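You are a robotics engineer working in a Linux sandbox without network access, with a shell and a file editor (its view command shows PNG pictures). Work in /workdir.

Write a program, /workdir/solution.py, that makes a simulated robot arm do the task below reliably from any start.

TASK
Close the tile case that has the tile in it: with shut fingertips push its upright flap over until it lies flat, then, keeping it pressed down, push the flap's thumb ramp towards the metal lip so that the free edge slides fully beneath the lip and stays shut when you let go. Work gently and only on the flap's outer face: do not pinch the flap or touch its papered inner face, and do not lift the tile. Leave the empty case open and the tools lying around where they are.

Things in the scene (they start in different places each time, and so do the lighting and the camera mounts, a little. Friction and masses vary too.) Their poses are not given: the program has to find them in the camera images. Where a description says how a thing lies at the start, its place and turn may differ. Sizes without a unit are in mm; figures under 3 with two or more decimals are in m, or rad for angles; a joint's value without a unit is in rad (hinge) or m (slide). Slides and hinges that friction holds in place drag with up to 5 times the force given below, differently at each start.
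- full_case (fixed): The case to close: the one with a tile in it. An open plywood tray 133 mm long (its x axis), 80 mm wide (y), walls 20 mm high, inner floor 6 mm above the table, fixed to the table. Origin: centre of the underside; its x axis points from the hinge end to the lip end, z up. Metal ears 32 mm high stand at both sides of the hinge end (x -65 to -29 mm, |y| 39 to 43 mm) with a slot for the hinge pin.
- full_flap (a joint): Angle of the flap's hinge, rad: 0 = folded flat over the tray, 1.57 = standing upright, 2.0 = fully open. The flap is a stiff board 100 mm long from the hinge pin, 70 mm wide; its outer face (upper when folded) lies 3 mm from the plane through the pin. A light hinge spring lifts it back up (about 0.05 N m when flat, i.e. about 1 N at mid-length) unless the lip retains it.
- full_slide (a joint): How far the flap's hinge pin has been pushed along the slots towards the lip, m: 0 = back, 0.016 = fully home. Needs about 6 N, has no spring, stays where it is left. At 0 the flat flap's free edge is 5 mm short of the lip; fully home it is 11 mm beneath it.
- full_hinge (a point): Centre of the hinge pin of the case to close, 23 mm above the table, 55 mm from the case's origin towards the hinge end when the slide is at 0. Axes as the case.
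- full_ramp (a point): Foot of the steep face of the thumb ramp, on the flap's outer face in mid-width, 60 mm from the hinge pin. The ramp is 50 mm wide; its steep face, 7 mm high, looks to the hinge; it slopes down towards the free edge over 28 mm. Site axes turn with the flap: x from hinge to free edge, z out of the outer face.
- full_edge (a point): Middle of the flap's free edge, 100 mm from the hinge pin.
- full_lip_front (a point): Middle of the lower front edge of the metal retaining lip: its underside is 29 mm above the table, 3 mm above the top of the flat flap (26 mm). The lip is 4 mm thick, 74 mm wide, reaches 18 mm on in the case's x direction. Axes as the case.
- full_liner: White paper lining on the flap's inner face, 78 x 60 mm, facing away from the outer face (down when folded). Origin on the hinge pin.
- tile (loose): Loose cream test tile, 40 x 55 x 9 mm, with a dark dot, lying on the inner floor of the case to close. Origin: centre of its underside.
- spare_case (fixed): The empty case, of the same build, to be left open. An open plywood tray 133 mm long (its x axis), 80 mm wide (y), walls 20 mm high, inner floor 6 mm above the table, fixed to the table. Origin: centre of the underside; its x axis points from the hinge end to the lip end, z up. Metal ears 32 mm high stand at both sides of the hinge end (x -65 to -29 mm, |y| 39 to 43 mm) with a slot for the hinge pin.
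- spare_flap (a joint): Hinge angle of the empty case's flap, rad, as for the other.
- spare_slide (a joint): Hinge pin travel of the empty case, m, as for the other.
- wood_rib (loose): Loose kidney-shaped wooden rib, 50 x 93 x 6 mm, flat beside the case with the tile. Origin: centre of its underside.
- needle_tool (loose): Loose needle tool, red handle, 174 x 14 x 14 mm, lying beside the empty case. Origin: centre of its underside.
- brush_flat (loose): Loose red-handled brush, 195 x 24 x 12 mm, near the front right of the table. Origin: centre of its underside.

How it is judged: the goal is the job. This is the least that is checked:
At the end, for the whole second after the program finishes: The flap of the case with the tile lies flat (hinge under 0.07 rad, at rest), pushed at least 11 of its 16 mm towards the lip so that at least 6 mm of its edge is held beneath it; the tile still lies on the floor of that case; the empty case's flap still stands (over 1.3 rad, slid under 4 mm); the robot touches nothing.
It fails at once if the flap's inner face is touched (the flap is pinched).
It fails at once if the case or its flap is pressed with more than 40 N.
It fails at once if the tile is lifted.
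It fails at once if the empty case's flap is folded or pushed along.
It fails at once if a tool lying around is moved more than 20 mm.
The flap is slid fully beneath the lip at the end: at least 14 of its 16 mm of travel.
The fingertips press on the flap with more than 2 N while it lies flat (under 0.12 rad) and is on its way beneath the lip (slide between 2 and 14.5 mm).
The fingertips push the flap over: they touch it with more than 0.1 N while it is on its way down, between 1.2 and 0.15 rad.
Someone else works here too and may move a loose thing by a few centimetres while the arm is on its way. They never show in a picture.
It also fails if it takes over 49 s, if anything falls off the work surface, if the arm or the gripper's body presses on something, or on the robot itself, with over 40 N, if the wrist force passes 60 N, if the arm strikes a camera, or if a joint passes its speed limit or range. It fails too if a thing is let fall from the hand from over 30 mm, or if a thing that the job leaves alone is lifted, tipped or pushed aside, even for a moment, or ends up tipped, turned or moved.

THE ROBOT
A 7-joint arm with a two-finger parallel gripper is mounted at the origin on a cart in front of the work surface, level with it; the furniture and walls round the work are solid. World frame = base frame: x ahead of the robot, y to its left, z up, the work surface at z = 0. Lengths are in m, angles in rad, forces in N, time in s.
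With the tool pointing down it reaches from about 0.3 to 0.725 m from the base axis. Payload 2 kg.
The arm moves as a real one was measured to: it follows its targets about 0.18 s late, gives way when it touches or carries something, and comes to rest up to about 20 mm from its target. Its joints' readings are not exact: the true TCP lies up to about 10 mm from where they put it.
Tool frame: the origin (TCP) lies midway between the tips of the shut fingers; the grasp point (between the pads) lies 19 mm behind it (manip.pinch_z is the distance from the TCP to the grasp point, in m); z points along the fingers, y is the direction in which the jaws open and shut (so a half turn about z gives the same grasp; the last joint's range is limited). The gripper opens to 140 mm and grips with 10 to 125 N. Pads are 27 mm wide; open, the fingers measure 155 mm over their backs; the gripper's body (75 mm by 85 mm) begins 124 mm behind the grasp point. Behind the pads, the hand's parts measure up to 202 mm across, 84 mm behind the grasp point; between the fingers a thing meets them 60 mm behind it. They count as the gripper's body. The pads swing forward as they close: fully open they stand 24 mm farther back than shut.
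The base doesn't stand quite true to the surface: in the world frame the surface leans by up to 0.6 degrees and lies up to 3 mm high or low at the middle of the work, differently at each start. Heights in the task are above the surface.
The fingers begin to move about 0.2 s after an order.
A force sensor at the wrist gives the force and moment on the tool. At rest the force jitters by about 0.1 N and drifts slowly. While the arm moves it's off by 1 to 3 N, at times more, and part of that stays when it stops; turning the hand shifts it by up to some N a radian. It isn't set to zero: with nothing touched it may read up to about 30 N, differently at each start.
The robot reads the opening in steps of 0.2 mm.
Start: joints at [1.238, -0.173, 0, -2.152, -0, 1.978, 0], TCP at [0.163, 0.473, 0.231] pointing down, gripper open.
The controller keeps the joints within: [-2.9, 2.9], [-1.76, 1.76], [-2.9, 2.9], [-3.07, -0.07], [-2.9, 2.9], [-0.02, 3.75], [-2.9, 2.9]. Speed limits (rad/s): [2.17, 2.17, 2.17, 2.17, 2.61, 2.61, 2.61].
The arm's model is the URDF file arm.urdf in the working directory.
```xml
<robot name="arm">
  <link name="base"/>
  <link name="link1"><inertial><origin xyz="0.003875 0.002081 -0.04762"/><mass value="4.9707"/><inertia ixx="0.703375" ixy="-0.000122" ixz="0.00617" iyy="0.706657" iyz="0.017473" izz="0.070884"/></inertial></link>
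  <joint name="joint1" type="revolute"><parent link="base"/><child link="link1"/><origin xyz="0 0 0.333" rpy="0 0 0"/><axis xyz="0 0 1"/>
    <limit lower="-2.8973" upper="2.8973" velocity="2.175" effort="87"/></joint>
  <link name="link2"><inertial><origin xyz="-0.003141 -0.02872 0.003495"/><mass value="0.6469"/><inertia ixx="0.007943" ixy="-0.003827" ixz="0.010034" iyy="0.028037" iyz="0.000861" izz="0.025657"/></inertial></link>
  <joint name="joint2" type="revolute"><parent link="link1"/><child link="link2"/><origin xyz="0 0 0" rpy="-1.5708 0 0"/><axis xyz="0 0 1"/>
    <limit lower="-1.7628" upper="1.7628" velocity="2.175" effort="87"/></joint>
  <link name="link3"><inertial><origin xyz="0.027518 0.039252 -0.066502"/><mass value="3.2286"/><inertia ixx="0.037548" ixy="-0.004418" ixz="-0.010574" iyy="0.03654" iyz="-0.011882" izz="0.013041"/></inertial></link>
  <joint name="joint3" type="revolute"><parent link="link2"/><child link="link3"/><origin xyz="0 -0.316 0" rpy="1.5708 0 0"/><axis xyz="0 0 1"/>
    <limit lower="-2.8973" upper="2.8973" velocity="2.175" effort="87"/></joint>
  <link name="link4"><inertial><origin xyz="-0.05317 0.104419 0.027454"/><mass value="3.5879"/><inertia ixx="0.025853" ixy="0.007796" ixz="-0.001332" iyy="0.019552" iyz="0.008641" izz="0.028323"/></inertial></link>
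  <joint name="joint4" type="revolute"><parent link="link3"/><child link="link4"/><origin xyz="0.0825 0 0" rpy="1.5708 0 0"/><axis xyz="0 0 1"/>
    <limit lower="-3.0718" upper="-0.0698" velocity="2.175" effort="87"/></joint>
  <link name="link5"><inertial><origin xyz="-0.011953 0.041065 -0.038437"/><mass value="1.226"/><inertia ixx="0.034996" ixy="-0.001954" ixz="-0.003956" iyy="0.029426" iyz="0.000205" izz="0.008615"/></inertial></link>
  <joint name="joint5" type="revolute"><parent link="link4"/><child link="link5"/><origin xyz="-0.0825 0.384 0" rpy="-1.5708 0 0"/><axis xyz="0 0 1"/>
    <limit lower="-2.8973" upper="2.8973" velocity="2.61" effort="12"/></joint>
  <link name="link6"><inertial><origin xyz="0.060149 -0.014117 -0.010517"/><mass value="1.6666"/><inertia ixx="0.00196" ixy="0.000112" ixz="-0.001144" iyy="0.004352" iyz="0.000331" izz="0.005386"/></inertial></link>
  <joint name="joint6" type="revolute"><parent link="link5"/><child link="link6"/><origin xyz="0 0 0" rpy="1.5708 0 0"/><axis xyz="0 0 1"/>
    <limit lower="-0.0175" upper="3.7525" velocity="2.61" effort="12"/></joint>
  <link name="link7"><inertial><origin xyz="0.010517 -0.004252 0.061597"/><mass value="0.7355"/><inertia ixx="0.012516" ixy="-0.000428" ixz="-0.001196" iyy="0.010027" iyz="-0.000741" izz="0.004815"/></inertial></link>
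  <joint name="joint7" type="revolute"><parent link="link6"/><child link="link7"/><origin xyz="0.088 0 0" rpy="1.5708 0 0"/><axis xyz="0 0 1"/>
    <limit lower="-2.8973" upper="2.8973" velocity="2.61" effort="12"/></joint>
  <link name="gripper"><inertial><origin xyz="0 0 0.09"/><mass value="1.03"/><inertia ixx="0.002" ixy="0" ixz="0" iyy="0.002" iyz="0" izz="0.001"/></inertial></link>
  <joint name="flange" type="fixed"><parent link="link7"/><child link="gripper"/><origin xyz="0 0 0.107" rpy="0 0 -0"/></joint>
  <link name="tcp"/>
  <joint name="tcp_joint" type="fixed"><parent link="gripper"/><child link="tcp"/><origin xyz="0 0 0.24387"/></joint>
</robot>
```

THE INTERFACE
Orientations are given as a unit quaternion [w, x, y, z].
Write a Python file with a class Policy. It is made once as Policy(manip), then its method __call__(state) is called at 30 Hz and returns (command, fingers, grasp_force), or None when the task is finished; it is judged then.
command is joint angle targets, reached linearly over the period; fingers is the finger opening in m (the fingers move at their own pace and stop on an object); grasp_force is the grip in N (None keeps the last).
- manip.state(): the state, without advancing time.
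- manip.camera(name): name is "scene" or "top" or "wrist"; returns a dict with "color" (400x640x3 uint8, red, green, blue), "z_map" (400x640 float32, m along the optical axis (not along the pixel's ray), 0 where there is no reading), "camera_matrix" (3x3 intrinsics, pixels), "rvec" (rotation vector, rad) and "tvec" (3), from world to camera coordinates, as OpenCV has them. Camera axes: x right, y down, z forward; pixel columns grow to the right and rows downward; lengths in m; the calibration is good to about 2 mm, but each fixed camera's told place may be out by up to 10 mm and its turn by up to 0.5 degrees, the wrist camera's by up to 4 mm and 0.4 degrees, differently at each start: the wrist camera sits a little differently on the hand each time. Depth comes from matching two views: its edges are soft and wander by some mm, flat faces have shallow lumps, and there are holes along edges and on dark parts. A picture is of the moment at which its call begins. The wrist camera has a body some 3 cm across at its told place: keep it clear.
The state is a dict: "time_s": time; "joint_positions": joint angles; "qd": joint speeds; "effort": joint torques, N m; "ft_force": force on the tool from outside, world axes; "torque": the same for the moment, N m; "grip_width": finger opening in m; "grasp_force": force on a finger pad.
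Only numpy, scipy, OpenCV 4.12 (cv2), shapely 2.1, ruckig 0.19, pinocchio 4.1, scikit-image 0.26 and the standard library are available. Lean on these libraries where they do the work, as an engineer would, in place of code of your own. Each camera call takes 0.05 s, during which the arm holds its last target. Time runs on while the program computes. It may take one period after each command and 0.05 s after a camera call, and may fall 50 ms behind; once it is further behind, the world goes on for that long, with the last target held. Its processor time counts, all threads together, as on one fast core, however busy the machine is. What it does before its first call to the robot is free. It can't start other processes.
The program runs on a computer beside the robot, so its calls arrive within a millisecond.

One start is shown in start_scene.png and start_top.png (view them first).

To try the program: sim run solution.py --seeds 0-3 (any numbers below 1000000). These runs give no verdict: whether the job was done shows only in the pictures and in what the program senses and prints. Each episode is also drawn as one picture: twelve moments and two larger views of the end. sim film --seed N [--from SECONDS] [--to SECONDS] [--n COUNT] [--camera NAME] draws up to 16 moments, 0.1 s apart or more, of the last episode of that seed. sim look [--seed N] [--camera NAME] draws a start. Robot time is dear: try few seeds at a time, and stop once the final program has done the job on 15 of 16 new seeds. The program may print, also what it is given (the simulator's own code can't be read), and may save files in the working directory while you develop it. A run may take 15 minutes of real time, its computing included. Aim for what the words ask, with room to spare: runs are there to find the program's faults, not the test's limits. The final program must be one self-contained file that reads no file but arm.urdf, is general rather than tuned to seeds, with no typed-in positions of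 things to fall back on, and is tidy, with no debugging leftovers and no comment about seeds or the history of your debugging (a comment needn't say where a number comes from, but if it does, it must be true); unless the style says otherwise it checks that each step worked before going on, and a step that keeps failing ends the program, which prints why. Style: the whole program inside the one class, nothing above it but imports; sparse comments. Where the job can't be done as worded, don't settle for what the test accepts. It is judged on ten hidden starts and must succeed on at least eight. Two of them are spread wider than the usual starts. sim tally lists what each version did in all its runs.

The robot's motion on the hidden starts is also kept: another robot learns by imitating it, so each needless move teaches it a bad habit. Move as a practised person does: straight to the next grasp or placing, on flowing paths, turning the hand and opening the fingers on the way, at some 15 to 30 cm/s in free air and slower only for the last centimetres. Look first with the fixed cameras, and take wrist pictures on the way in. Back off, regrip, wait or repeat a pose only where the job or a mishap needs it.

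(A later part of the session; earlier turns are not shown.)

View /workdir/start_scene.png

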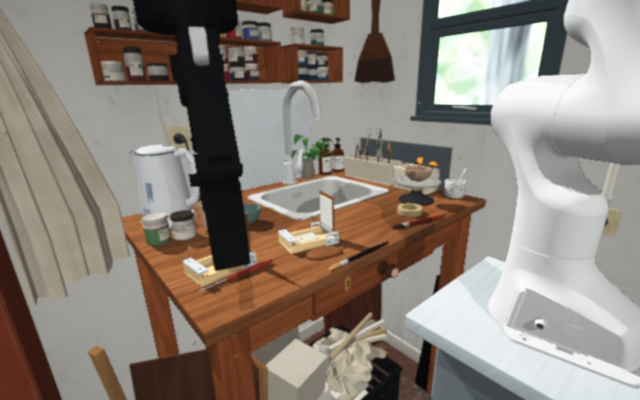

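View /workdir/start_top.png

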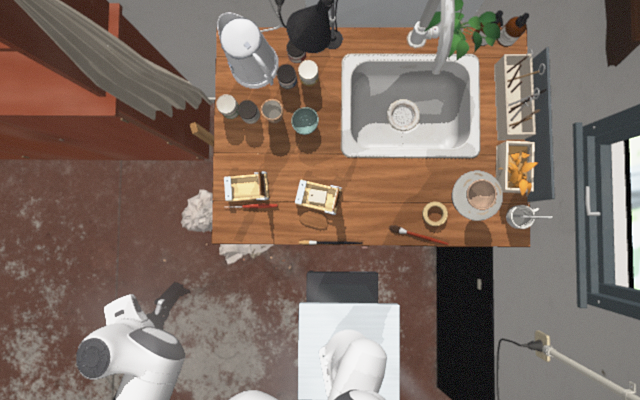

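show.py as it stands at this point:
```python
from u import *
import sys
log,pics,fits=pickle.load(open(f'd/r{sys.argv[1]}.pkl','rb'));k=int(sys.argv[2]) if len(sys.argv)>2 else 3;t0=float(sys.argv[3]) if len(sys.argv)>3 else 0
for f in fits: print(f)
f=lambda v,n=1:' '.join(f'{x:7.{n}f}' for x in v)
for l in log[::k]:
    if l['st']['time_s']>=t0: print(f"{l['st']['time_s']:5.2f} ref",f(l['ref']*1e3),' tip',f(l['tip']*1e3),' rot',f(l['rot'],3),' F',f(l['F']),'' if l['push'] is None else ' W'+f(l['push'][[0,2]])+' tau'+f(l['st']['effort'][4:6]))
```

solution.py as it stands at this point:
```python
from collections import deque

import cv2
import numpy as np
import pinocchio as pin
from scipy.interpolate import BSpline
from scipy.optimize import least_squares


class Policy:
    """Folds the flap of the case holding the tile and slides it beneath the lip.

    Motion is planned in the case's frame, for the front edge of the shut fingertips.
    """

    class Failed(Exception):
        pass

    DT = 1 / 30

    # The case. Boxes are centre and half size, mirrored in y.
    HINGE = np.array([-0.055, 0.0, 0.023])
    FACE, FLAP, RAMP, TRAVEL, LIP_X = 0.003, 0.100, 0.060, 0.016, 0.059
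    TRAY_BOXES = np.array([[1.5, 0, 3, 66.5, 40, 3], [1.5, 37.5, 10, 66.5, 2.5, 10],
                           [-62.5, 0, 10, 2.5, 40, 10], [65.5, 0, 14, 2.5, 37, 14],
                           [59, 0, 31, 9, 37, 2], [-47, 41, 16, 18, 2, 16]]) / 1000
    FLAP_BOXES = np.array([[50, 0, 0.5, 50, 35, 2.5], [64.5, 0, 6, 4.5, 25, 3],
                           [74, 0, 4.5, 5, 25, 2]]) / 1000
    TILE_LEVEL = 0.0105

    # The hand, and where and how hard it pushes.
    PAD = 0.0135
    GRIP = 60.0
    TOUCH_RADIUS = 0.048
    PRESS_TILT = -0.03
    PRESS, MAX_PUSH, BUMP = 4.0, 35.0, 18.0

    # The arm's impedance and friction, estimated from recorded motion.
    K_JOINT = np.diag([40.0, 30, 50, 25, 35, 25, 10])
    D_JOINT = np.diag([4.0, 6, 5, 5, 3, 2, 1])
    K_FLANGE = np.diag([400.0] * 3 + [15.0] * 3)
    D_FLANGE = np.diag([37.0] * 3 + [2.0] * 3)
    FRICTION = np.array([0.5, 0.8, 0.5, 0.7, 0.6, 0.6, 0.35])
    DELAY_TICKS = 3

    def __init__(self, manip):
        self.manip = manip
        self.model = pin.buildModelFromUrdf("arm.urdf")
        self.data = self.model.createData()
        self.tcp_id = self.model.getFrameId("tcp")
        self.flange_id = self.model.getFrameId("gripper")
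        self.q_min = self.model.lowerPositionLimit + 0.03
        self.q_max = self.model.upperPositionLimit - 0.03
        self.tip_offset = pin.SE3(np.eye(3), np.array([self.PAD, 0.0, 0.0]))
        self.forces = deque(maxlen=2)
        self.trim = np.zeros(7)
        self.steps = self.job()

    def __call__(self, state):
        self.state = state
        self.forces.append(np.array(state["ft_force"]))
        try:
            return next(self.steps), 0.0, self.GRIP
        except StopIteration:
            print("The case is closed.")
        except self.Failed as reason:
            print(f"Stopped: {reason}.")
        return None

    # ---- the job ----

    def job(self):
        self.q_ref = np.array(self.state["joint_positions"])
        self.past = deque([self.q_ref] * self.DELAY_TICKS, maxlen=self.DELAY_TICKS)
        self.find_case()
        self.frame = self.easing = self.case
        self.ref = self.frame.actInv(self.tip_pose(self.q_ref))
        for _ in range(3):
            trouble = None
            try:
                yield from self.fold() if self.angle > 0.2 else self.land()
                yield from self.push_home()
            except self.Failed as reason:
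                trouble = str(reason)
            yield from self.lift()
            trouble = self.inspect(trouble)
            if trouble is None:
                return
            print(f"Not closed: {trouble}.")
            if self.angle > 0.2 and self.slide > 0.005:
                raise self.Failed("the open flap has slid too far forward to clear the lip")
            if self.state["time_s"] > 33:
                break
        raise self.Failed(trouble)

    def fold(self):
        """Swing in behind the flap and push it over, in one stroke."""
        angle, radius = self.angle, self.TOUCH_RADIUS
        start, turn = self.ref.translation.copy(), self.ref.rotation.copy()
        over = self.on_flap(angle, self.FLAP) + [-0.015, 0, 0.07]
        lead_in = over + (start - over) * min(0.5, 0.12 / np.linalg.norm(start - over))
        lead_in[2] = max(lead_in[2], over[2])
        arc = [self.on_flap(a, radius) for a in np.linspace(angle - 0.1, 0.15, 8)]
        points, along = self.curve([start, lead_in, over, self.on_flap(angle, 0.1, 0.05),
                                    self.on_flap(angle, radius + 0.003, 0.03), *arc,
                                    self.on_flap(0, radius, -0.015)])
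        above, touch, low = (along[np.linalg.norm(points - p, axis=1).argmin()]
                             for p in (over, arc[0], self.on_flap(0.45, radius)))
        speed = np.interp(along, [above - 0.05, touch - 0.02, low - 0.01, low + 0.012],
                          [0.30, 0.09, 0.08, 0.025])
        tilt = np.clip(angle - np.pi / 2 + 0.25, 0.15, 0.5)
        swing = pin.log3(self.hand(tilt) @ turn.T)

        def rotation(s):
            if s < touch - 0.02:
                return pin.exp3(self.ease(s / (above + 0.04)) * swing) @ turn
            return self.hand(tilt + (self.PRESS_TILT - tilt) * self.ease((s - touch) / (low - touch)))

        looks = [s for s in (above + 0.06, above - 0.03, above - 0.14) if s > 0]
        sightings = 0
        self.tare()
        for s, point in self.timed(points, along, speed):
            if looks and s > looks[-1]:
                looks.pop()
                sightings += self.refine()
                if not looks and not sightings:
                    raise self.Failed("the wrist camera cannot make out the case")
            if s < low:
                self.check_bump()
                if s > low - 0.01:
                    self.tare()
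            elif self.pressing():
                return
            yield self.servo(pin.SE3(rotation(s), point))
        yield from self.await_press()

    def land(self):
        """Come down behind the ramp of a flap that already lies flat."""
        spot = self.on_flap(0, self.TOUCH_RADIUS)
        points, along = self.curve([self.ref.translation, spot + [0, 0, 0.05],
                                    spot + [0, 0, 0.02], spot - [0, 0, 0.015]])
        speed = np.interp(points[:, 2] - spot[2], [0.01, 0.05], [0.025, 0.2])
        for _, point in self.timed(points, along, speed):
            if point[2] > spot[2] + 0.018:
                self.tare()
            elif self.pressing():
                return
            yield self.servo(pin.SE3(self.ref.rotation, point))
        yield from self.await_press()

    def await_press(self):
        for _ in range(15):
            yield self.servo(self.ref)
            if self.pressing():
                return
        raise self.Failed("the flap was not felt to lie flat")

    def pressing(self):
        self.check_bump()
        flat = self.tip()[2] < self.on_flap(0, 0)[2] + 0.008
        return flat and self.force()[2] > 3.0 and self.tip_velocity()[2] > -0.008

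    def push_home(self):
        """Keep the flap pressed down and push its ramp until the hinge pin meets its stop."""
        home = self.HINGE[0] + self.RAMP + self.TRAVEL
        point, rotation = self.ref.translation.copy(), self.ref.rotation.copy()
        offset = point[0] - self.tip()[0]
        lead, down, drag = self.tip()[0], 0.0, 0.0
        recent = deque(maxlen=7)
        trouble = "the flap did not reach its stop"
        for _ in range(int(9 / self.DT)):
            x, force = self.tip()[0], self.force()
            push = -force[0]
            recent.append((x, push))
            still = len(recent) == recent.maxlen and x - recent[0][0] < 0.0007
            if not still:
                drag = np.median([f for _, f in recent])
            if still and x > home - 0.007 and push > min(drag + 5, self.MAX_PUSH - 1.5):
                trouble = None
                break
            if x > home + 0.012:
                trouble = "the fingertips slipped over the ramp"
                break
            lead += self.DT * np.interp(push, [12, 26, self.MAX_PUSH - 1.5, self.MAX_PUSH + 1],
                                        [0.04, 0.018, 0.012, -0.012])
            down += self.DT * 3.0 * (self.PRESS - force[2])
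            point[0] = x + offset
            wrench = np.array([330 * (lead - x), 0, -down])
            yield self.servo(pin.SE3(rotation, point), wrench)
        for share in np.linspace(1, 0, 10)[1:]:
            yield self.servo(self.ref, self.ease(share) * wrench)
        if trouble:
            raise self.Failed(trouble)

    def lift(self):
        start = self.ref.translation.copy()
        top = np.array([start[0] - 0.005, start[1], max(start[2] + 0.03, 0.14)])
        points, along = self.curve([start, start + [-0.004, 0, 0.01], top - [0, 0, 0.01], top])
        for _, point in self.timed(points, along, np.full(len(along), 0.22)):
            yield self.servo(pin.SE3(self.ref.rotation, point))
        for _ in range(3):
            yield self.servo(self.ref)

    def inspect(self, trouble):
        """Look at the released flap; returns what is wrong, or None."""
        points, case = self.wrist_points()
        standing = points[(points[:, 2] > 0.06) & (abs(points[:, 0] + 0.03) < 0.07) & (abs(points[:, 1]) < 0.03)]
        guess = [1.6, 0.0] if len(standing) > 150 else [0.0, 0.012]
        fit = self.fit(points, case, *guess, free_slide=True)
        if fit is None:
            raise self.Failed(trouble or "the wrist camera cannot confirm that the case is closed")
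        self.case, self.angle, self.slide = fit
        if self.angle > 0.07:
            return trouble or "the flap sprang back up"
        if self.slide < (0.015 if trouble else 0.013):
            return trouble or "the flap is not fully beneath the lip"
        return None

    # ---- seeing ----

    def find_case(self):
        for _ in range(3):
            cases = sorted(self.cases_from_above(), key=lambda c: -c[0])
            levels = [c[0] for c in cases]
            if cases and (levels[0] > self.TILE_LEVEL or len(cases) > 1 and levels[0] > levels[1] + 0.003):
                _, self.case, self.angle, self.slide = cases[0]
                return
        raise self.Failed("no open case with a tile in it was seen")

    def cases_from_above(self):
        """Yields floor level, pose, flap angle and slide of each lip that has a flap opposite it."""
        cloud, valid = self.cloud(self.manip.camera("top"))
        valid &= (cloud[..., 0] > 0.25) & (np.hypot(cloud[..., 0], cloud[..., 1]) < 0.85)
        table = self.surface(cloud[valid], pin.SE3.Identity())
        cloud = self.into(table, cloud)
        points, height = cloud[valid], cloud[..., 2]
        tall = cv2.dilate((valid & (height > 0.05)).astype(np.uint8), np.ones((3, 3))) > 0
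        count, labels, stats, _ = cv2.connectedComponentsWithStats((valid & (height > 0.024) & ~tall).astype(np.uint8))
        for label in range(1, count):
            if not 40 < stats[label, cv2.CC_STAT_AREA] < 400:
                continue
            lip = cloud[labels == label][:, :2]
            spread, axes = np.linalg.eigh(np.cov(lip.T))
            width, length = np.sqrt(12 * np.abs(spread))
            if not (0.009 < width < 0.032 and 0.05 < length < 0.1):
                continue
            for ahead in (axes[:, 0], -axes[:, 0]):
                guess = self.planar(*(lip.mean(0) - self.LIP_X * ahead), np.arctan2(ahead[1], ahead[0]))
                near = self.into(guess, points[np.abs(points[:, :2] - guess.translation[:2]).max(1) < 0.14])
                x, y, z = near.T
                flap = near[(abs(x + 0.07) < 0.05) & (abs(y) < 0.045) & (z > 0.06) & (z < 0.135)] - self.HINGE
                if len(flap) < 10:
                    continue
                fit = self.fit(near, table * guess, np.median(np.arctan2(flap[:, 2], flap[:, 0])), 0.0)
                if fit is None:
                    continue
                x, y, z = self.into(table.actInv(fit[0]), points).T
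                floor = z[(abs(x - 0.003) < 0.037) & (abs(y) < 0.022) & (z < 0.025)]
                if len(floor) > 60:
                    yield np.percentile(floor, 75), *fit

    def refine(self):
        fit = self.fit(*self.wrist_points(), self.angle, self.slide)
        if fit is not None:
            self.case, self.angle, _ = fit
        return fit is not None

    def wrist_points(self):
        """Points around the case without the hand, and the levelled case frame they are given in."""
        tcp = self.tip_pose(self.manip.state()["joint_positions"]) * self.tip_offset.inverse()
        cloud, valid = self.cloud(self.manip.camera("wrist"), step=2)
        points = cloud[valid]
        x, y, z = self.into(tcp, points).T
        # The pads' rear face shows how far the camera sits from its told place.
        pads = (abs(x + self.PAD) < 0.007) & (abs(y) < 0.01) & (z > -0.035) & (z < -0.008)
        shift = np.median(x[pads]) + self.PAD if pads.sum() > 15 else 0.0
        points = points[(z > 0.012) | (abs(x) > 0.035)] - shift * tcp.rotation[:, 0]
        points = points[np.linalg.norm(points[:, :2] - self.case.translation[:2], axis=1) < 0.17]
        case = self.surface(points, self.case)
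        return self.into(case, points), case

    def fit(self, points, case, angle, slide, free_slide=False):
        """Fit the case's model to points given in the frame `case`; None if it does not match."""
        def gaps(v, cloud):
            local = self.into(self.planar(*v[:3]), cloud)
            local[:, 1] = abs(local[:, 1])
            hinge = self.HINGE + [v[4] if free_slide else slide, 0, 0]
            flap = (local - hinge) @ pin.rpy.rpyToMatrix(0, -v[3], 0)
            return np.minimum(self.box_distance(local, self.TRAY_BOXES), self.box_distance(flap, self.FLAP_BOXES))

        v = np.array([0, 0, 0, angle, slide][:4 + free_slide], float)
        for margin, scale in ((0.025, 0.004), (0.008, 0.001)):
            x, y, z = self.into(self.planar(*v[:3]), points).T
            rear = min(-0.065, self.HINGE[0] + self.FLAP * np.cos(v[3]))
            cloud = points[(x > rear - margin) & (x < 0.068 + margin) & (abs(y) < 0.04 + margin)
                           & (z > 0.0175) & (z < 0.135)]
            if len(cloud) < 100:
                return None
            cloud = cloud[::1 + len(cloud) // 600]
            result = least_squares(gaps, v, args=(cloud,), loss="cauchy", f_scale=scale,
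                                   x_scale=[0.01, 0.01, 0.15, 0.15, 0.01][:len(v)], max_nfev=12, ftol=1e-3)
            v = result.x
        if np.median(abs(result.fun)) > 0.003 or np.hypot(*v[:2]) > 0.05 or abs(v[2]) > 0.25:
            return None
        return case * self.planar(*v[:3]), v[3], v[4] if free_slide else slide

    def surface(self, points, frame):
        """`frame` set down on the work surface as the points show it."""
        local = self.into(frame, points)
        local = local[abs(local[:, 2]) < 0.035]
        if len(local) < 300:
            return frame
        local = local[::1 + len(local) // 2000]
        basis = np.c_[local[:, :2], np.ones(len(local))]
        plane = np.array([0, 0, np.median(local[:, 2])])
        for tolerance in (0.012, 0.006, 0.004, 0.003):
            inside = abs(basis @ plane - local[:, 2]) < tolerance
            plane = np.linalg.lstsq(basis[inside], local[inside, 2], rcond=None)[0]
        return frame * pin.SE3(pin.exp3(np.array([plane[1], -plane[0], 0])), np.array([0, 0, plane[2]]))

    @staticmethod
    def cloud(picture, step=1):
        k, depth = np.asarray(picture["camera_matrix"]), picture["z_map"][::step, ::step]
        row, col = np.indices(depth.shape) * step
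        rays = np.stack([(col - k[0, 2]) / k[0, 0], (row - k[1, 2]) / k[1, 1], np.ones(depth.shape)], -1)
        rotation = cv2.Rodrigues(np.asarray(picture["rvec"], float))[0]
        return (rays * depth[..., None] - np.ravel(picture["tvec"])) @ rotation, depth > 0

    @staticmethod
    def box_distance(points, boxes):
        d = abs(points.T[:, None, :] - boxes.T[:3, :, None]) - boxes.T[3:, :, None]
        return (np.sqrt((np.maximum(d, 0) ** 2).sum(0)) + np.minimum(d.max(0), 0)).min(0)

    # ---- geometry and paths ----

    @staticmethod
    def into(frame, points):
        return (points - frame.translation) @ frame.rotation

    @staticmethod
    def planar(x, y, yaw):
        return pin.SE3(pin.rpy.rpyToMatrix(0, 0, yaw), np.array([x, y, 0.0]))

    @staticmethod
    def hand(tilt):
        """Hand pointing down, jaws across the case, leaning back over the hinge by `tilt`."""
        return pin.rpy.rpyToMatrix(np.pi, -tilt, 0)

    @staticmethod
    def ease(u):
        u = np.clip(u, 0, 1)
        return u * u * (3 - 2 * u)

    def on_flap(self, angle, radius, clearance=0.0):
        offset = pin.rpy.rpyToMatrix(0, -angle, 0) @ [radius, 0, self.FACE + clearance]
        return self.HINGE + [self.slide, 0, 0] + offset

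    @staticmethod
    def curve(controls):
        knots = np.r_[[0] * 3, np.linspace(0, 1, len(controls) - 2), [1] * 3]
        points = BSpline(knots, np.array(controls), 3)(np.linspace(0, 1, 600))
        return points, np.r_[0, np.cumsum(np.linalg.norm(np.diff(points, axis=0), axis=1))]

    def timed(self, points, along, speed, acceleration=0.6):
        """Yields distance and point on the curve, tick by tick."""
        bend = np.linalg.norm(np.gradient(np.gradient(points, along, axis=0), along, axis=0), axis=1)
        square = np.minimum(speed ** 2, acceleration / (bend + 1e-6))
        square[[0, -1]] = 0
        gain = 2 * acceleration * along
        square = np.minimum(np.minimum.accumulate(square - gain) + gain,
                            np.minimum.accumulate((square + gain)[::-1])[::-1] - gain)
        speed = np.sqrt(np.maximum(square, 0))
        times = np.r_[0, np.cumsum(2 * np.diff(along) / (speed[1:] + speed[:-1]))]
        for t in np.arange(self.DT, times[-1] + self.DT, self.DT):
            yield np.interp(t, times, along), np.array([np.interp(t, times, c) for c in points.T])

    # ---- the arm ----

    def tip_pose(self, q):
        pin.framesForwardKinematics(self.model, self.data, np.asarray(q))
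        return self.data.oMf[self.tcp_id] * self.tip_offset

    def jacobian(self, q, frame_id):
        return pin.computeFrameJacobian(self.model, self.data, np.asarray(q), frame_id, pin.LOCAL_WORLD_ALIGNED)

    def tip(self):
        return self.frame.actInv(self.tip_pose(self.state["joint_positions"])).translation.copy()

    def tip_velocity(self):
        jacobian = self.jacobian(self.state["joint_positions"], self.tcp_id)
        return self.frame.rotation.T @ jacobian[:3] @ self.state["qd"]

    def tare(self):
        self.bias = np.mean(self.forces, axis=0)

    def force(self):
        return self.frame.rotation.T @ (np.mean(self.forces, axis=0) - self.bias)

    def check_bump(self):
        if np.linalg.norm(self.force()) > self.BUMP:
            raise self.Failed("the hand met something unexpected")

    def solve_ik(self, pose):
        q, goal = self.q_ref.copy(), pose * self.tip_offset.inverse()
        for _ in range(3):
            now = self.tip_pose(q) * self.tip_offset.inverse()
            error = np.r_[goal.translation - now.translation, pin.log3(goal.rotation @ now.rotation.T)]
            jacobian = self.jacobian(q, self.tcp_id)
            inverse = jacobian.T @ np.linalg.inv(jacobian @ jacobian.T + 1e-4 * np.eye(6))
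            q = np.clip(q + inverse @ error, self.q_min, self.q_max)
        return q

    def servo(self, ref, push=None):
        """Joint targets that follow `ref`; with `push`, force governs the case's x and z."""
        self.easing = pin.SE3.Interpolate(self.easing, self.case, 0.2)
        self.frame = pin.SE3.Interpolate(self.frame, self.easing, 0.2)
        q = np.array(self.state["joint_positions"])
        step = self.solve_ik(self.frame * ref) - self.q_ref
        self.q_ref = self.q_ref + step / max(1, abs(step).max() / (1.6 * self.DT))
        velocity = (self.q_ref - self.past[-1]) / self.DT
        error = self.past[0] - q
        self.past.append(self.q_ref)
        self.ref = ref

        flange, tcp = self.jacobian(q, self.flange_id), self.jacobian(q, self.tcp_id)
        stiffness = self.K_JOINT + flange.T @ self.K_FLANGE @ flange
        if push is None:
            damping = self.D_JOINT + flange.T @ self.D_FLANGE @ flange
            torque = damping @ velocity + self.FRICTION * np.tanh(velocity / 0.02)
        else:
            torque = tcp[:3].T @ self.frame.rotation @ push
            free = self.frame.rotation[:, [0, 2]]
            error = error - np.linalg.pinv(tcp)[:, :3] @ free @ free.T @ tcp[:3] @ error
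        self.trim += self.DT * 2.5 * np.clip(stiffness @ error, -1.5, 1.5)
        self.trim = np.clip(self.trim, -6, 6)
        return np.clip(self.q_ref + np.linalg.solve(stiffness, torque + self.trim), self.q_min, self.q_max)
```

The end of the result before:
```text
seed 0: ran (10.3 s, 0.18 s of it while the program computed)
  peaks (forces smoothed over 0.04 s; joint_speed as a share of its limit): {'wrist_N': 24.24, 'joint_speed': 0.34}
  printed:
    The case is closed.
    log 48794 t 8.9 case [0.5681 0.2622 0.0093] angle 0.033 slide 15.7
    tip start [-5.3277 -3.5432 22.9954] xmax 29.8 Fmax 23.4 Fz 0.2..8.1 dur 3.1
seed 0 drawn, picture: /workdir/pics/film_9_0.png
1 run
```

```bash
cd /workdir; python3 show.py 48794 3; sim film --seed 0 --from 2.4 --to 9 --n 16 --camera wrist
```

View /workdir/pics/film_9_0.png

```text
(0.0, array([ 0.5632,  0.2663,  0.0063,  0.0043, -0.0045,  1.1945,  1.5097,  0.    ]), 0.07598336200000011)
(0.0, array([ 0.4882, -0.0064,  0.0049, -0.0007, -0.0062,  2.0686,  1.6994,  0.    ]), 0.048012785999999696)
(1.475, array([ 0.5705,  0.2668,  0.015 , -0.0277, -0.0136,  1.1893,  1.543 ,  0.    ]), 0.07600073600000012)
(1.8917, array([ 0.5679,  0.2586,  0.0118, -0.0291, -0.0088,  1.1861,  1.5392,  0.    ]), 0.06800407400000008)
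(2.4083, array([ 0.5657,  0.2579,  0.0089, -0.028 , -0.0036,  1.189 ,  1.5507,  0.    ]), 0.05998469400000017)
(8.8917, array([ 0.5681,  0.2622,  0.0093, -0.0299, -0.0052,  1.1929,  0.0325,  0.0157]), 0.10789741000000008)
 0.00 ref    58.5   446.8   220.0  tip    59.2   449.2   220.1  rot  -0.004   0.009   0.043  F     0.0     0.0     0.0 
 0.28 ref    56.5   439.6   219.6  tip    59.1   449.0   220.0  rot  -0.004   0.010   0.043  F     0.1     0.6     0.3 
 0.38 ref    54.4   432.3   219.1  tip    57.3   444.6   217.9  rot  -0.003   0.014   0.044  F     0.3     1.6     0.4 
 0.47 ref    50.0   416.7   218.2  tip    55.3   435.4   215.1  rot  -0.002   0.017   0.044  F     0.1     0.2    -0.7 
 0.57 ref    43.9   394.9   216.9  tip    53.1   421.6   212.9  rot  -0.004   0.016   0.045  F     0.8     2.2    -1.2 
 0.68 ref    36.3   367.6   215.2  tip    48.3   399.7   211.1  rot  -0.006   0.012   0.045  F     1.0     2.3    -0.2 
 0.78 ref    28.2   338.8   213.5  tip    40.6   370.4   210.0  rot  -0.007   0.004   0.044  F     0.1     2.2     0.0 
 0.88 ref    20.1   310.0   211.7  tip    30.5   336.8   209.6  rot  -0.005  -0.010   0.039  F     0.0     0.1    -0.3 
 0.97 ref    12.0   281.1   209.9  tip    19.5   303.8   209.5  rot  -0.003  -0.027   0.033  F    -0.7    -0.1    -0.2 
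 1.07 ref     3.8   252.3   208.1  tip     8.9   273.8   209.5  rot  -0.001  -0.047   0.028  F     0.5    -0.4     0.7 
 1.18 ref    -4.3   223.5   206.2  tip    -0.5   246.8   209.1  rot  -0.000  -0.067   0.024  F    -0.1    -0.5     0.8 
 1.27 ref   -12.5   194.7   204.3  tip    -8.7   221.2   208.2  rot   0.000  -0.088   0.021  F    -0.1     0.6     1.0 
 1.38 ref   -20.7   165.9   202.3  tip   -16.2   194.7   206.6  rot  -0.000  -0.107   0.018  F     0.5     0.5     0.0 
 1.48 ref   -29.0   137.2   200.2  tip   -24.1   167.2   204.2  rot  -0.001  -0.124   0.016  F    -0.1    -0.2     1.3 
 1.62 ref   -37.4   108.5   197.7  tip   -36.9   127.4   199.0  rot   0.005  -0.142   0.011  F    -0.0    -1.3     1.7 
 1.73 ref   -46.1    79.9   194.7  tip   -42.9   105.4   195.8  rot   0.007  -0.150   0.007  F     0.1    -0.4     1.0 
 1.82 ref   -55.2    52.0   190.5  tip   -47.5    82.9   193.4  rot   0.005  -0.162   0.006  F     0.5     0.6     1.5 
 1.98 ref   -64.2    29.6   183.9  tip   -56.9    44.6   189.7  rot   0.003  -0.181   0.004  F     0.3    -0.9     2.1 
 2.08 ref   -72.9    14.3   174.4  tip   -64.7    22.3   184.8  rot   0.000  -0.183   0.001  F    -0.2    -2.0     2.0 
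 2.17 ref   -81.1     5.1   162.2  tip   -71.3     8.6   176.6  rot  -0.001  -0.183  -0.001  F     0.2    -1.0     2.5 
 2.27 ref   -88.5     0.7   146.2  tip   -78.0     1.4   164.8  rot  -0.001  -0.182  -0.002  F     0.3    -1.4     2.6 
 2.38 ref   -93.1     0.0   128.9  tip   -84.8    -1.1   149.4  rot  -0.000  -0.183  -0.002  F     0.3    -0.9     2.4 
 2.52 ref   -93.7     0.0   113.2  tip   -94.0     2.0   121.6  rot   0.002  -0.186  -0.002  F    -0.8    -0.0     0.7 
 2.62 ref   -91.0     0.0    99.5  tip   -96.5     5.0   107.4  rot   0.005  -0.184  -0.003  F    -0.8     0.0     1.0 
 2.73 ref   -85.7     0.0    88.4  tip   -94.0     5.9    97.1  rot   0.007  -0.188  -0.003  F    -0.5    -0.1     1.0 
 2.83 ref   -78.5     0.0    80.3  tip   -88.0     6.1    88.0  rot   0.006  -0.193  -0.002  F    -0.4    -0.3     1.5 
 2.92 ref   -70.2     0.0    75.4  tip   -79.6     5.9    80.2  rot   0.006  -0.194  -0.001  F    -0.6    -0.7     1.5 
 3.02 ref   -61.7     0.0    72.7  tip   -69.5     4.9    74.5  rot   0.004  -0.192  -0.000  F    -0.6    -0.5     1.7 
 3.12 ref   -53.1     0.0    71.2  tip   -59.1     3.2    71.3  rot   0.002  -0.189   0.002  F     0.5    -0.2     1.3 
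 3.23 ref   -44.6     0.0    69.7  tip   -49.2     0.9    70.0  rot  -0.003  -0.189   0.005  F    -0.5    -0.1     2.1 
 3.33 ref   -36.6     0.0    67.1  tip   -41.4    -0.5    69.2  rot  -0.005  -0.185   0.006  F    -0.7    -0.3     1.5 
 3.42 ref   -29.2     0.0    63.3  tip   -37.4    -0.6    68.3  rot  -0.001  -0.152   0.004  F    -1.9    -0.1     1.6 
 3.52 ref   -22.7     0.0    58.3  tip   -32.4    -0.5    67.4  rot   0.002  -0.096  -0.001  F    -1.2    -1.0     0.3 
 3.62 ref   -17.4     0.0    52.5  tip   -24.3    -0.5    64.5  rot   0.000  -0.035  -0.005  F     0.0     0.0     0.0 
 3.73 ref   -13.7     0.0    47.2  tip   -14.5    -0.4    58.3  rot  -0.004   0.014  -0.004  F     0.0     0.0     0.0 
 3.83 ref   -11.4     0.0    42.7  tip    -6.0    -0.5    48.5  rot  -0.009   0.041   0.002  F     1.6     0.2     0.1 
 3.92 ref   -10.0     0.0    39.0  tip    -1.5    -0.2    39.0  rot  -0.010   0.045   0.002  F     2.6     0.9    -0.6 
 4.03 ref    -9.2     0.0    36.1  tip    -1.3    -0.7    33.9  rot  -0.008   0.043   0.000  F     2.1     1.4    -0.3 
 4.12 ref    -8.8     0.0    33.6  tip    -2.3    -1.7    33.0  rot  -0.005   0.040  -0.001  F     1.2     0.9    -0.2 
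 4.22 ref    -8.4     0.0    31.1  tip    -4.2    -3.5    32.5  rot  -0.004   0.039  -0.002  F     1.1     0.7     0.3 
 4.33 ref    -8.2     0.0    28.6  tip    -5.3    -4.4    31.3  rot  -0.004   0.036  -0.003  F     1.4     1.1     0.4 
 4.42 ref    -7.9     0.0    26.1  tip    -5.5    -4.5    29.4  rot  -0.005   0.032  -0.002  F     1.8     0.9     0.5 
 4.53 ref    -7.7     0.0    23.6  tip    -5.1    -4.3    27.4  rot  -0.007   0.029  -0.002  F     2.3     0.2     0.7 
 4.62 ref    -7.5     0.0    21.1  tip    -4.9    -4.0    25.4  rot  -0.009   0.026  -0.001  F     2.2    -0.3     0.6 
 4.72 ref    -7.4     0.0    18.6  tip    -5.4    -3.6    23.5  rot  -0.009   0.024  -0.001  F     2.1    -0.5     0.8 
 4.83 ref    -7.4     0.0    18.6  tip    -5.3    -3.6    23.0  rot  -0.008   0.022  -0.000  F     0.9     0.6     5.7  W    1.3     0.3 tau    1.1     2.4
 4.92 ref    -7.4     0.0    18.6  tip    -5.3    -3.5    23.3  rot  -0.008   0.022  -0.000  F     1.2    -0.4     2.0  W    2.6     0.1 tau    0.8     2.0
 5.03 ref    -7.3     0.0    18.6  tip    -5.2    -3.3    23.4  rot  -0.008   0.021  -0.000  F     0.7    -1.4     1.1  W    3.9    -0.8 tau    0.9     2.1
 5.12 ref    -7.2     0.0    18.6  tip    -5.1    -3.2    23.3  rot  -0.008   0.021  -0.000  F    -0.3    -1.8     1.4  W    5.2    -1.6 tau    1.1     2.1
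 5.22 ref    -7.1     0.0    18.6  tip    -5.0    -3.1    23.3  rot  -0.008   0.021   0.000  F    -1.2    -2.5     1.9  W    6.5    -2.3 tau    1.3     2.2
 5.33 ref    -6.8     0.0    18.6  tip    -4.7    -2.7    23.2  rot  -0.007   0.021   0.001  F    -2.1    -2.9     2.6  W    7.7    -2.8 tau    1.4     2.2
 5.42 ref    -6.5     0.0    18.6  tip    -4.5    -2.5    23.2  rot  -0.007   0.021   0.001  F    -2.8    -3.3     3.4  W    9.0    -3.0 tau    1.7     2.3
 5.53 ref    -5.5     0.0    18.6  tip    -3.5    -1.7    23.2  rot  -0.007   0.021   0.003  F    -3.4    -2.9     3.6  W    9.9    -3.1 tau    1.8     2.4
 5.62 ref    -3.1     0.0    18.6  tip    -1.0    -0.1    23.3  rot  -0.006   0.019   0.007  F    -2.7    -1.9     2.8  W   10.5    -3.4 tau    2.0     2.4
 5.72 ref     1.5     0.0    18.6  tip     3.5     3.1    23.6  rot  -0.004   0.014   0.011  F    -1.8    -1.7     1.9  W   10.3    -3.9 tau    1.7     2.3
 5.83 ref     7.7     0.0    18.6  tip     9.7     7.6    23.8  rot   0.000   0.007   0.015  F    -0.8    -0.6     0.4  W    9.6    -4.9 tau    1.4     2.2
 5.92 ref    10.4     0.0    18.6  tip    12.5     9.4    23.2  rot   0.002   0.007   0.016  F    -5.4    -1.6     4.6  W   10.0    -5.5 tau    1.6     1.9
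 6.03 ref    10.4     0.0    18.6  tip    12.5     9.2    23.3  rot   0.006   0.014   0.012  F    -5.6    -1.0     4.0  W   11.3    -5.3 tau    1.9     2.3
 6.12 ref    10.6     0.0    18.6  tip    12.6     9.0    23.1  rot   0.011   0.021   0.009  F    -7.7     0.0     5.5  W   12.6    -4.9 tau    2.0     2.9
 6.22 ref    10.6     0.0    18.6  tip    12.7     8.8    23.1  rot   0.014   0.027   0.007  F    -9.4     0.6     5.2  W   13.9    -4.5 tau    2.1     3.3
 6.33 ref    10.7     0.0    18.6  tip    12.8     8.6    23.2  rot   0.016   0.030   0.005  F   -10.8     1.5     5.5  W   15.1    -4.1 tau    2.3     3.9
 6.42 ref    11.0     0.0    18.6  tip    13.1     8.4    23.2  rot   0.017   0.032   0.004  F   -11.5     2.3     4.9  W   16.4    -3.7 tau    2.5     4.3
 6.53 ref    11.6     0.0    18.6  tip    13.7     8.1    23.4  rot   0.016   0.032   0.003  F   -11.5     3.8     4.0  W   17.5    -3.7 tau    2.7     4.8
 6.62 ref    12.6     0.0    18.6  tip    14.7     8.0    23.5  rot   0.016   0.032   0.003  F   -11.6     4.5     3.5  W   18.5    -3.8 tau    2.8     5.1
 6.72 ref    14.6     0.0    18.6  tip    16.7     8.0    23.6  rot   0.014   0.031   0.003  F   -11.3     4.0     2.7  W   19.1    -4.1 tau    2.8     5.3
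 6.83 ref    17.5     0.0    18.6  tip    19.5     7.9    23.6  rot   0.013   0.029   0.002  F   -11.7     4.6     2.7  W   19.5    -4.5 tau    2.8     5.6
 6.92 ref    21.1     0.0    18.6  tip    23.2     7.8    23.6  rot   0.012   0.026   0.002  F   -11.6     5.3     3.5  W   19.6    -4.7 tau    2.7     5.5
 7.03 ref    25.4     0.0    18.6  tip    27.5     7.6    23.6  rot   0.010   0.023   0.002  F   -11.8     5.7     3.5  W   19.5    -4.9 tau    2.6     5.5
 7.12 ref    27.3     0.0    18.6  tip    29.4     7.6    23.1  rot   0.010   0.026   0.001  F   -16.0     5.8     7.2  W   20.1    -4.5 tau    2.8     6.0
 7.22 ref    27.4     0.0    18.6  tip    29.4     7.5    23.4  rot   0.014   0.031  -0.000  F   -16.9     5.7     5.9  W   21.2    -3.6 tau    2.9     6.5
 7.33 ref    27.5     0.0    18.6  tip    29.6     7.3    23.3  rot   0.016   0.035  -0.001  F   -18.7     6.6     6.4  W   22.2    -2.9 tau    3.0     7.0
 7.42 ref    27.6     0.0    18.6  tip    29.6     7.2    23.4  rot   0.017   0.037  -0.001  F   -19.8     7.2     5.7  W   23.1    -2.4 tau    3.1     7.5
 7.53 ref    27.7     0.0    18.6  tip    29.7     7.1    23.5  rot   0.017   0.037  -0.001  F   -20.8     7.6     5.4  W   23.9    -1.9 tau    3.2     7.9
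 7.62 ref    27.7     0.0    18.6  tip    29.8     7.0    23.6  rot   0.016   0.037  -0.000  F   -21.5     7.9     4.9  W   17.7    -1.4 tau    3.3     8.3
 7.72 ref    27.7     0.0    18.6  tip    29.4     6.8    23.5  rot   0.017   0.037  -0.001  F   -18.4     8.9     4.8  W    6.2    -0.5 tau    2.2     7.4
 7.83 ref    27.7     0.0    18.6  tip    28.4     6.6    23.4  rot   0.018   0.038  -0.003  F    -8.0     9.4     4.5  W    0.0    -0.0 tau    0.1     5.2
 7.92 ref    26.9     0.0    21.5  tip    27.2     4.5    23.6  rot   0.016   0.039  -0.004  F     1.3     5.1     1.8 
 8.03 ref    25.9     0.0    30.5  tip    21.0    -5.7    24.7  rot  -0.001   0.049  -0.006  F     1.3     1.1    -1.1 
 8.12 ref    24.9     0.0    45.4  tip    13.5   -15.7    27.6  rot  -0.016   0.060  -0.013  F     0.1     0.4    -1.6 
 8.22 ref    24.1     0.0    66.1  tip    12.1   -25.1    35.0  rot  -0.033   0.060  -0.017  F     0.2     0.1    -2.4 
 8.32 ref    23.4     0.0    88.1  tip    14.3   -30.1    50.7  rot  -0.044   0.058  -0.017  F    -0.1    -0.9    -3.0 
 8.43 ref    23.0     0.0   109.4  tip    17.5   -29.7    74.9  rot  -0.043   0.054  -0.017  F     0.4    -0.3    -1.7 
 8.53 ref    22.8     0.0   125.6  tip    20.8   -26.3   102.8  rot  -0.037   0.047  -0.015  F     1.3     0.6    -1.2 
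 8.62 ref    22.7     0.0   135.7  tip    23.2   -21.8   128.3  rot  -0.028   0.037  -0.013  F     0.4     0.1    -0.4 
 8.72 ref    22.7     0.0   139.9  tip    23.9   -17.2   145.4  rot  -0.019   0.028  -0.010  F     0.8     0.1     0.9 
 8.82 ref    22.7     0.0   140.0  tip    23.4   -13.7   152.6  rot  -0.011   0.023  -0.009  F     0.5     0.5     0.1 
picture: /workdir/pics/part_0_0.png
```

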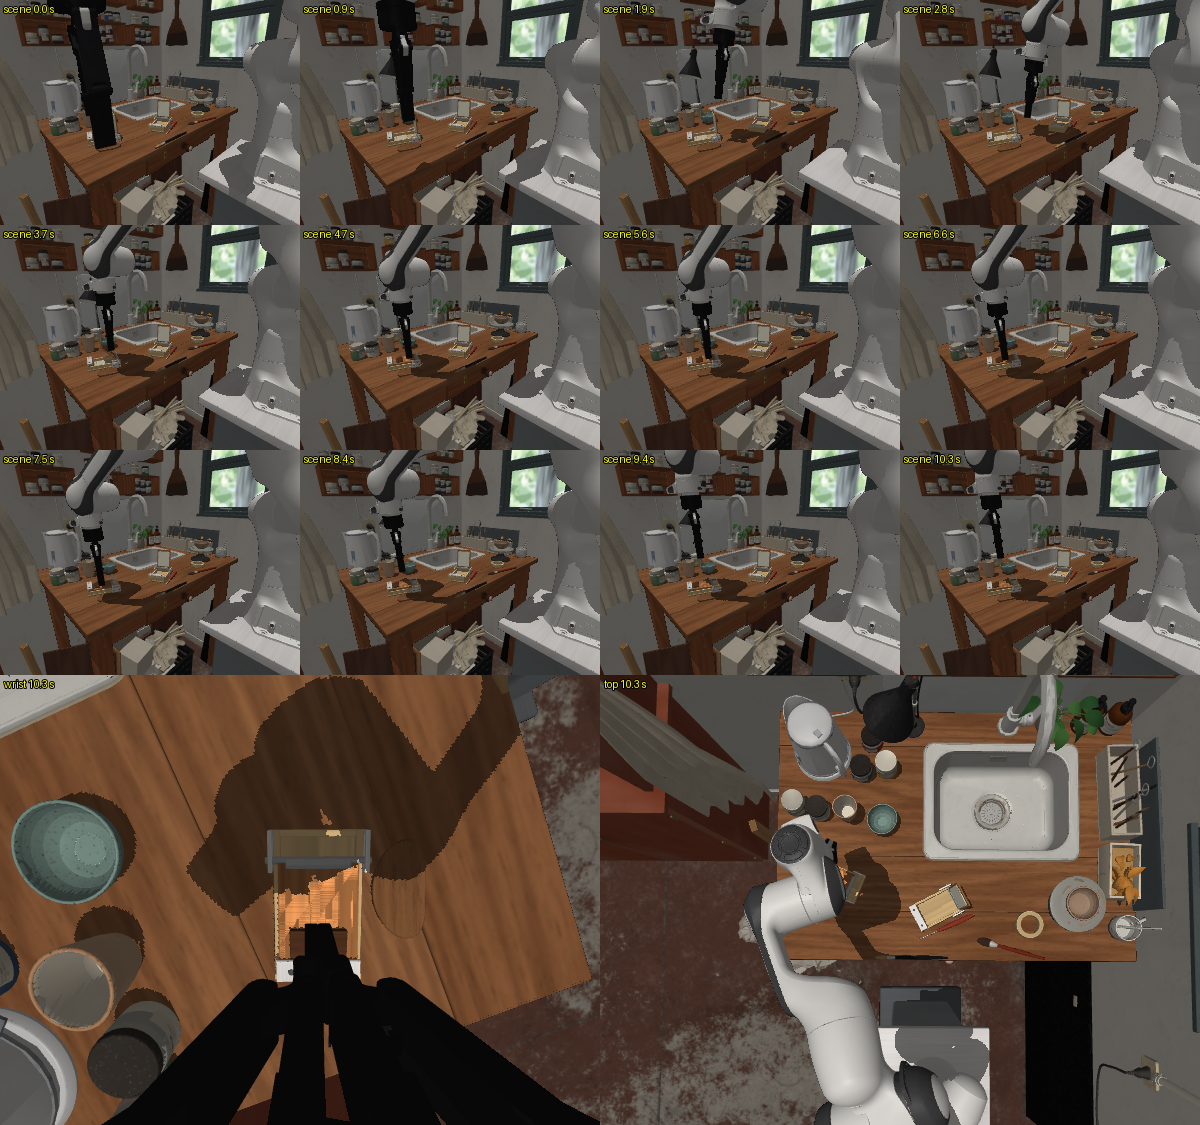

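```bash
cd /workdir; python3 - <<'E'
s=open('solution.py').read()
def rep(a,b):
    global s
    assert s.count(a)==1,a
    s=s.replace(a,b)
a=s.index('    def push_home');b=s.index('    def lift')
s=s[:a]+'''    def push_home(self):
        """Keep the flap pressed down and push its ramp until the hinge pin meets its stop."""
        home = self.HINGE[0] + self.RAMP + self.TRAVEL
        point, rotation = self.ref.translation.copy(), self.ref.rotation.copy()
        offset = point[0] - self.tip()[0]
        lead, down, side, drag, looked_at = self.tip()[0] + 0.01, 3.0, 0.0, 0.0, -np.inf
        recent = deque(maxlen=7)
        trouble = "the flap did not reach its stop"
        for _ in range(int(8 / self.DT)):
            x, force = self.tip()[0], self.force()
            push = -force[0]
            recent.append((x, push))
            if len(recent) < recent.maxlen or x - recent[0][0] > 0.0007:
                drag = np.median([f for _, f in recent])
            elif push > min(max(drag, 3) + 4, self.MAX_PUSH - 1.5) and x > looked_at + 0.001:
                # A stall is either the slide's friction or its stop: the camera tells which.
                looked_at = x
                fit = self.fit(*self.wrist_points(), 0.0, self.TRAVEL, free_slide=True)
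                if fit is not None and fit[2] > self.SEATED:
                    trouble = None
                    break
            if x > home + 0.018:
                trouble = "the fingertips slipped over the ramp"
                break
            lead += self.DT * np.interp(push, [12, 26, self.MAX_PUSH - 1.5, self.MAX_PUSH + 1],
                                        [0.04, 0.018, 0.012, -0.012])
            down += self.DT * 3.0 * (self.PRESS - force[2])
            side += self.DT * 1.5 * force[1]
            point[0] = x + offset
            wrench = np.array([330 * (lead - x), side, -down])
            yield self.servo(pin.SE3(rotation, point), wrench)
        for share in np.linspace(1, 0, 10)[1:]:
            yield self.servo(self.ref, self.ease(share) * wrench)
        if trouble:
            raise self.Failed(trouble)

'''+s[b:]
rep("    TILE_LEVEL = 0.0105","    TILE_LEVEL, SEATED = 0.0105, 0.0135")
rep("4.0, 35.0, 18.0","4.5, 35.0, 18.0")
rep("(0.015 if trouble else 0.013)","self.SEATED")
rep("[0.0, 0.012]","[0.0, self.TRAVEL]")
rep('''            free = self.frame.rotation[:, [0, 2]]
            error = error - np.linalg.pinv(tcp)[:, :3] @ free @ free.T @ tcp[:3] @ error
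''','''            error = error - np.linalg.pinv(tcp)[:, :3] @ tcp[:3] @ error
''')
rep('''        velocity = (self.q_ref - self.past[-1]) / self.DT
''','''        velocity = (self.q_ref - self.past[-1]) / self.DT
        acceleration = (velocity - (self.past[-2] - self.past[-3]) / self.DT) / (2 * self.DT)
''')
rep("torque = damping @ velocity +","inertia = pin.crba(self.model, self.data, q)\n            torque = inertia @ acceleration + damping @ velocity +")
rep("force governs the case's x and z","that force takes over from position")
rep('''        for t in np.arange(self.DT, times[-1] + self.DT, self.DT):
            yield np.interp(t, times, along), np.array([np.interp(t, times, c) for c in points.T])
''','''        ticks = np.interp(np.arange(-4 * self.DT, times[-1] + 5 * self.DT, self.DT), times, along)
        for s in np.convolve(ticks, np.ones(5) / 5, "valid")[1:]:
            yield s, np.array([np.interp(s, along, c) for c in points.T])
''')
rep("(s - touch) / (low - touch)","(s - touch + 0.01) / (low - touch + 0.01)")
rep("[0.30, 0.09, 0.08, 0.025]","[0.30, 0.09, 0.07, 0.03]")
rep("TOUCH_RADIUS = 0.048","TOUCH_RADIUS = 0.047")
open('solution.py','w').write(s)
E
cat solution.py tail.py > dev.py; sim run dev.py --seeds 1-3
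```

```text
seed 1: ran (16.23 s)
  peaks (forces smoothed over 0.04 s; joint_speed as a share of its limit): {'wrist_N': 34.67, 'joint_speed': 0.64}
  printed:
    The case is closed.
    log 13809 t 14.9 case [ 0.524  -0.1059  0.0033] angle 0.032 slide 16.3
    tip start [-9.3028  2.375  29.218 ] xmax 31.2 Fmax 35.6 Fz -0.7..16.9 dur 8.3
seed 2: ran (15.61 s, 0.07 s of it while the program computed)
  peaks (forces smoothed over 0.04 s; joint_speed as a share of its limit): {'wrist_N': 33.6, 'joint_speed': 0.48}
  printed:
    The case is closed.
    log 3651 t 14.3 case [0.5001 0.2666 0.0045] angle 0.030 slide 15.4
    tip start [-8.6813 -0.9681 23.7251] xmax 24.9 Fmax 35.2 Fz -1.4..13.9 dur 8.3
seed 3: ran (16.16 s, 0.17 s of it while the program computed)
  peaks (forces smoothed over 0.04 s; joint_speed as a share of its limit): {'wrist_N': 33.92, 'joint_speed': 0.81}
  printed:
    The case is closed.
    log 44172 t 14.7 case [0.4916 0.0182 0.003 ] angle 0.033 slide 13.9
    tip start [-11.2763  -0.6351  28.0928] xmax 33.9 Fmax 35.2 Fz 1.6..19.5 dur 8.3
seed 1 drawn, picture: /workdir/pics/film_12_1.png
seed 2 drawn, picture: /workdir/pics/film_12_2.png
seed 3 drawn, picture: /workdir/pics/film_12_3.png
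3 run
```

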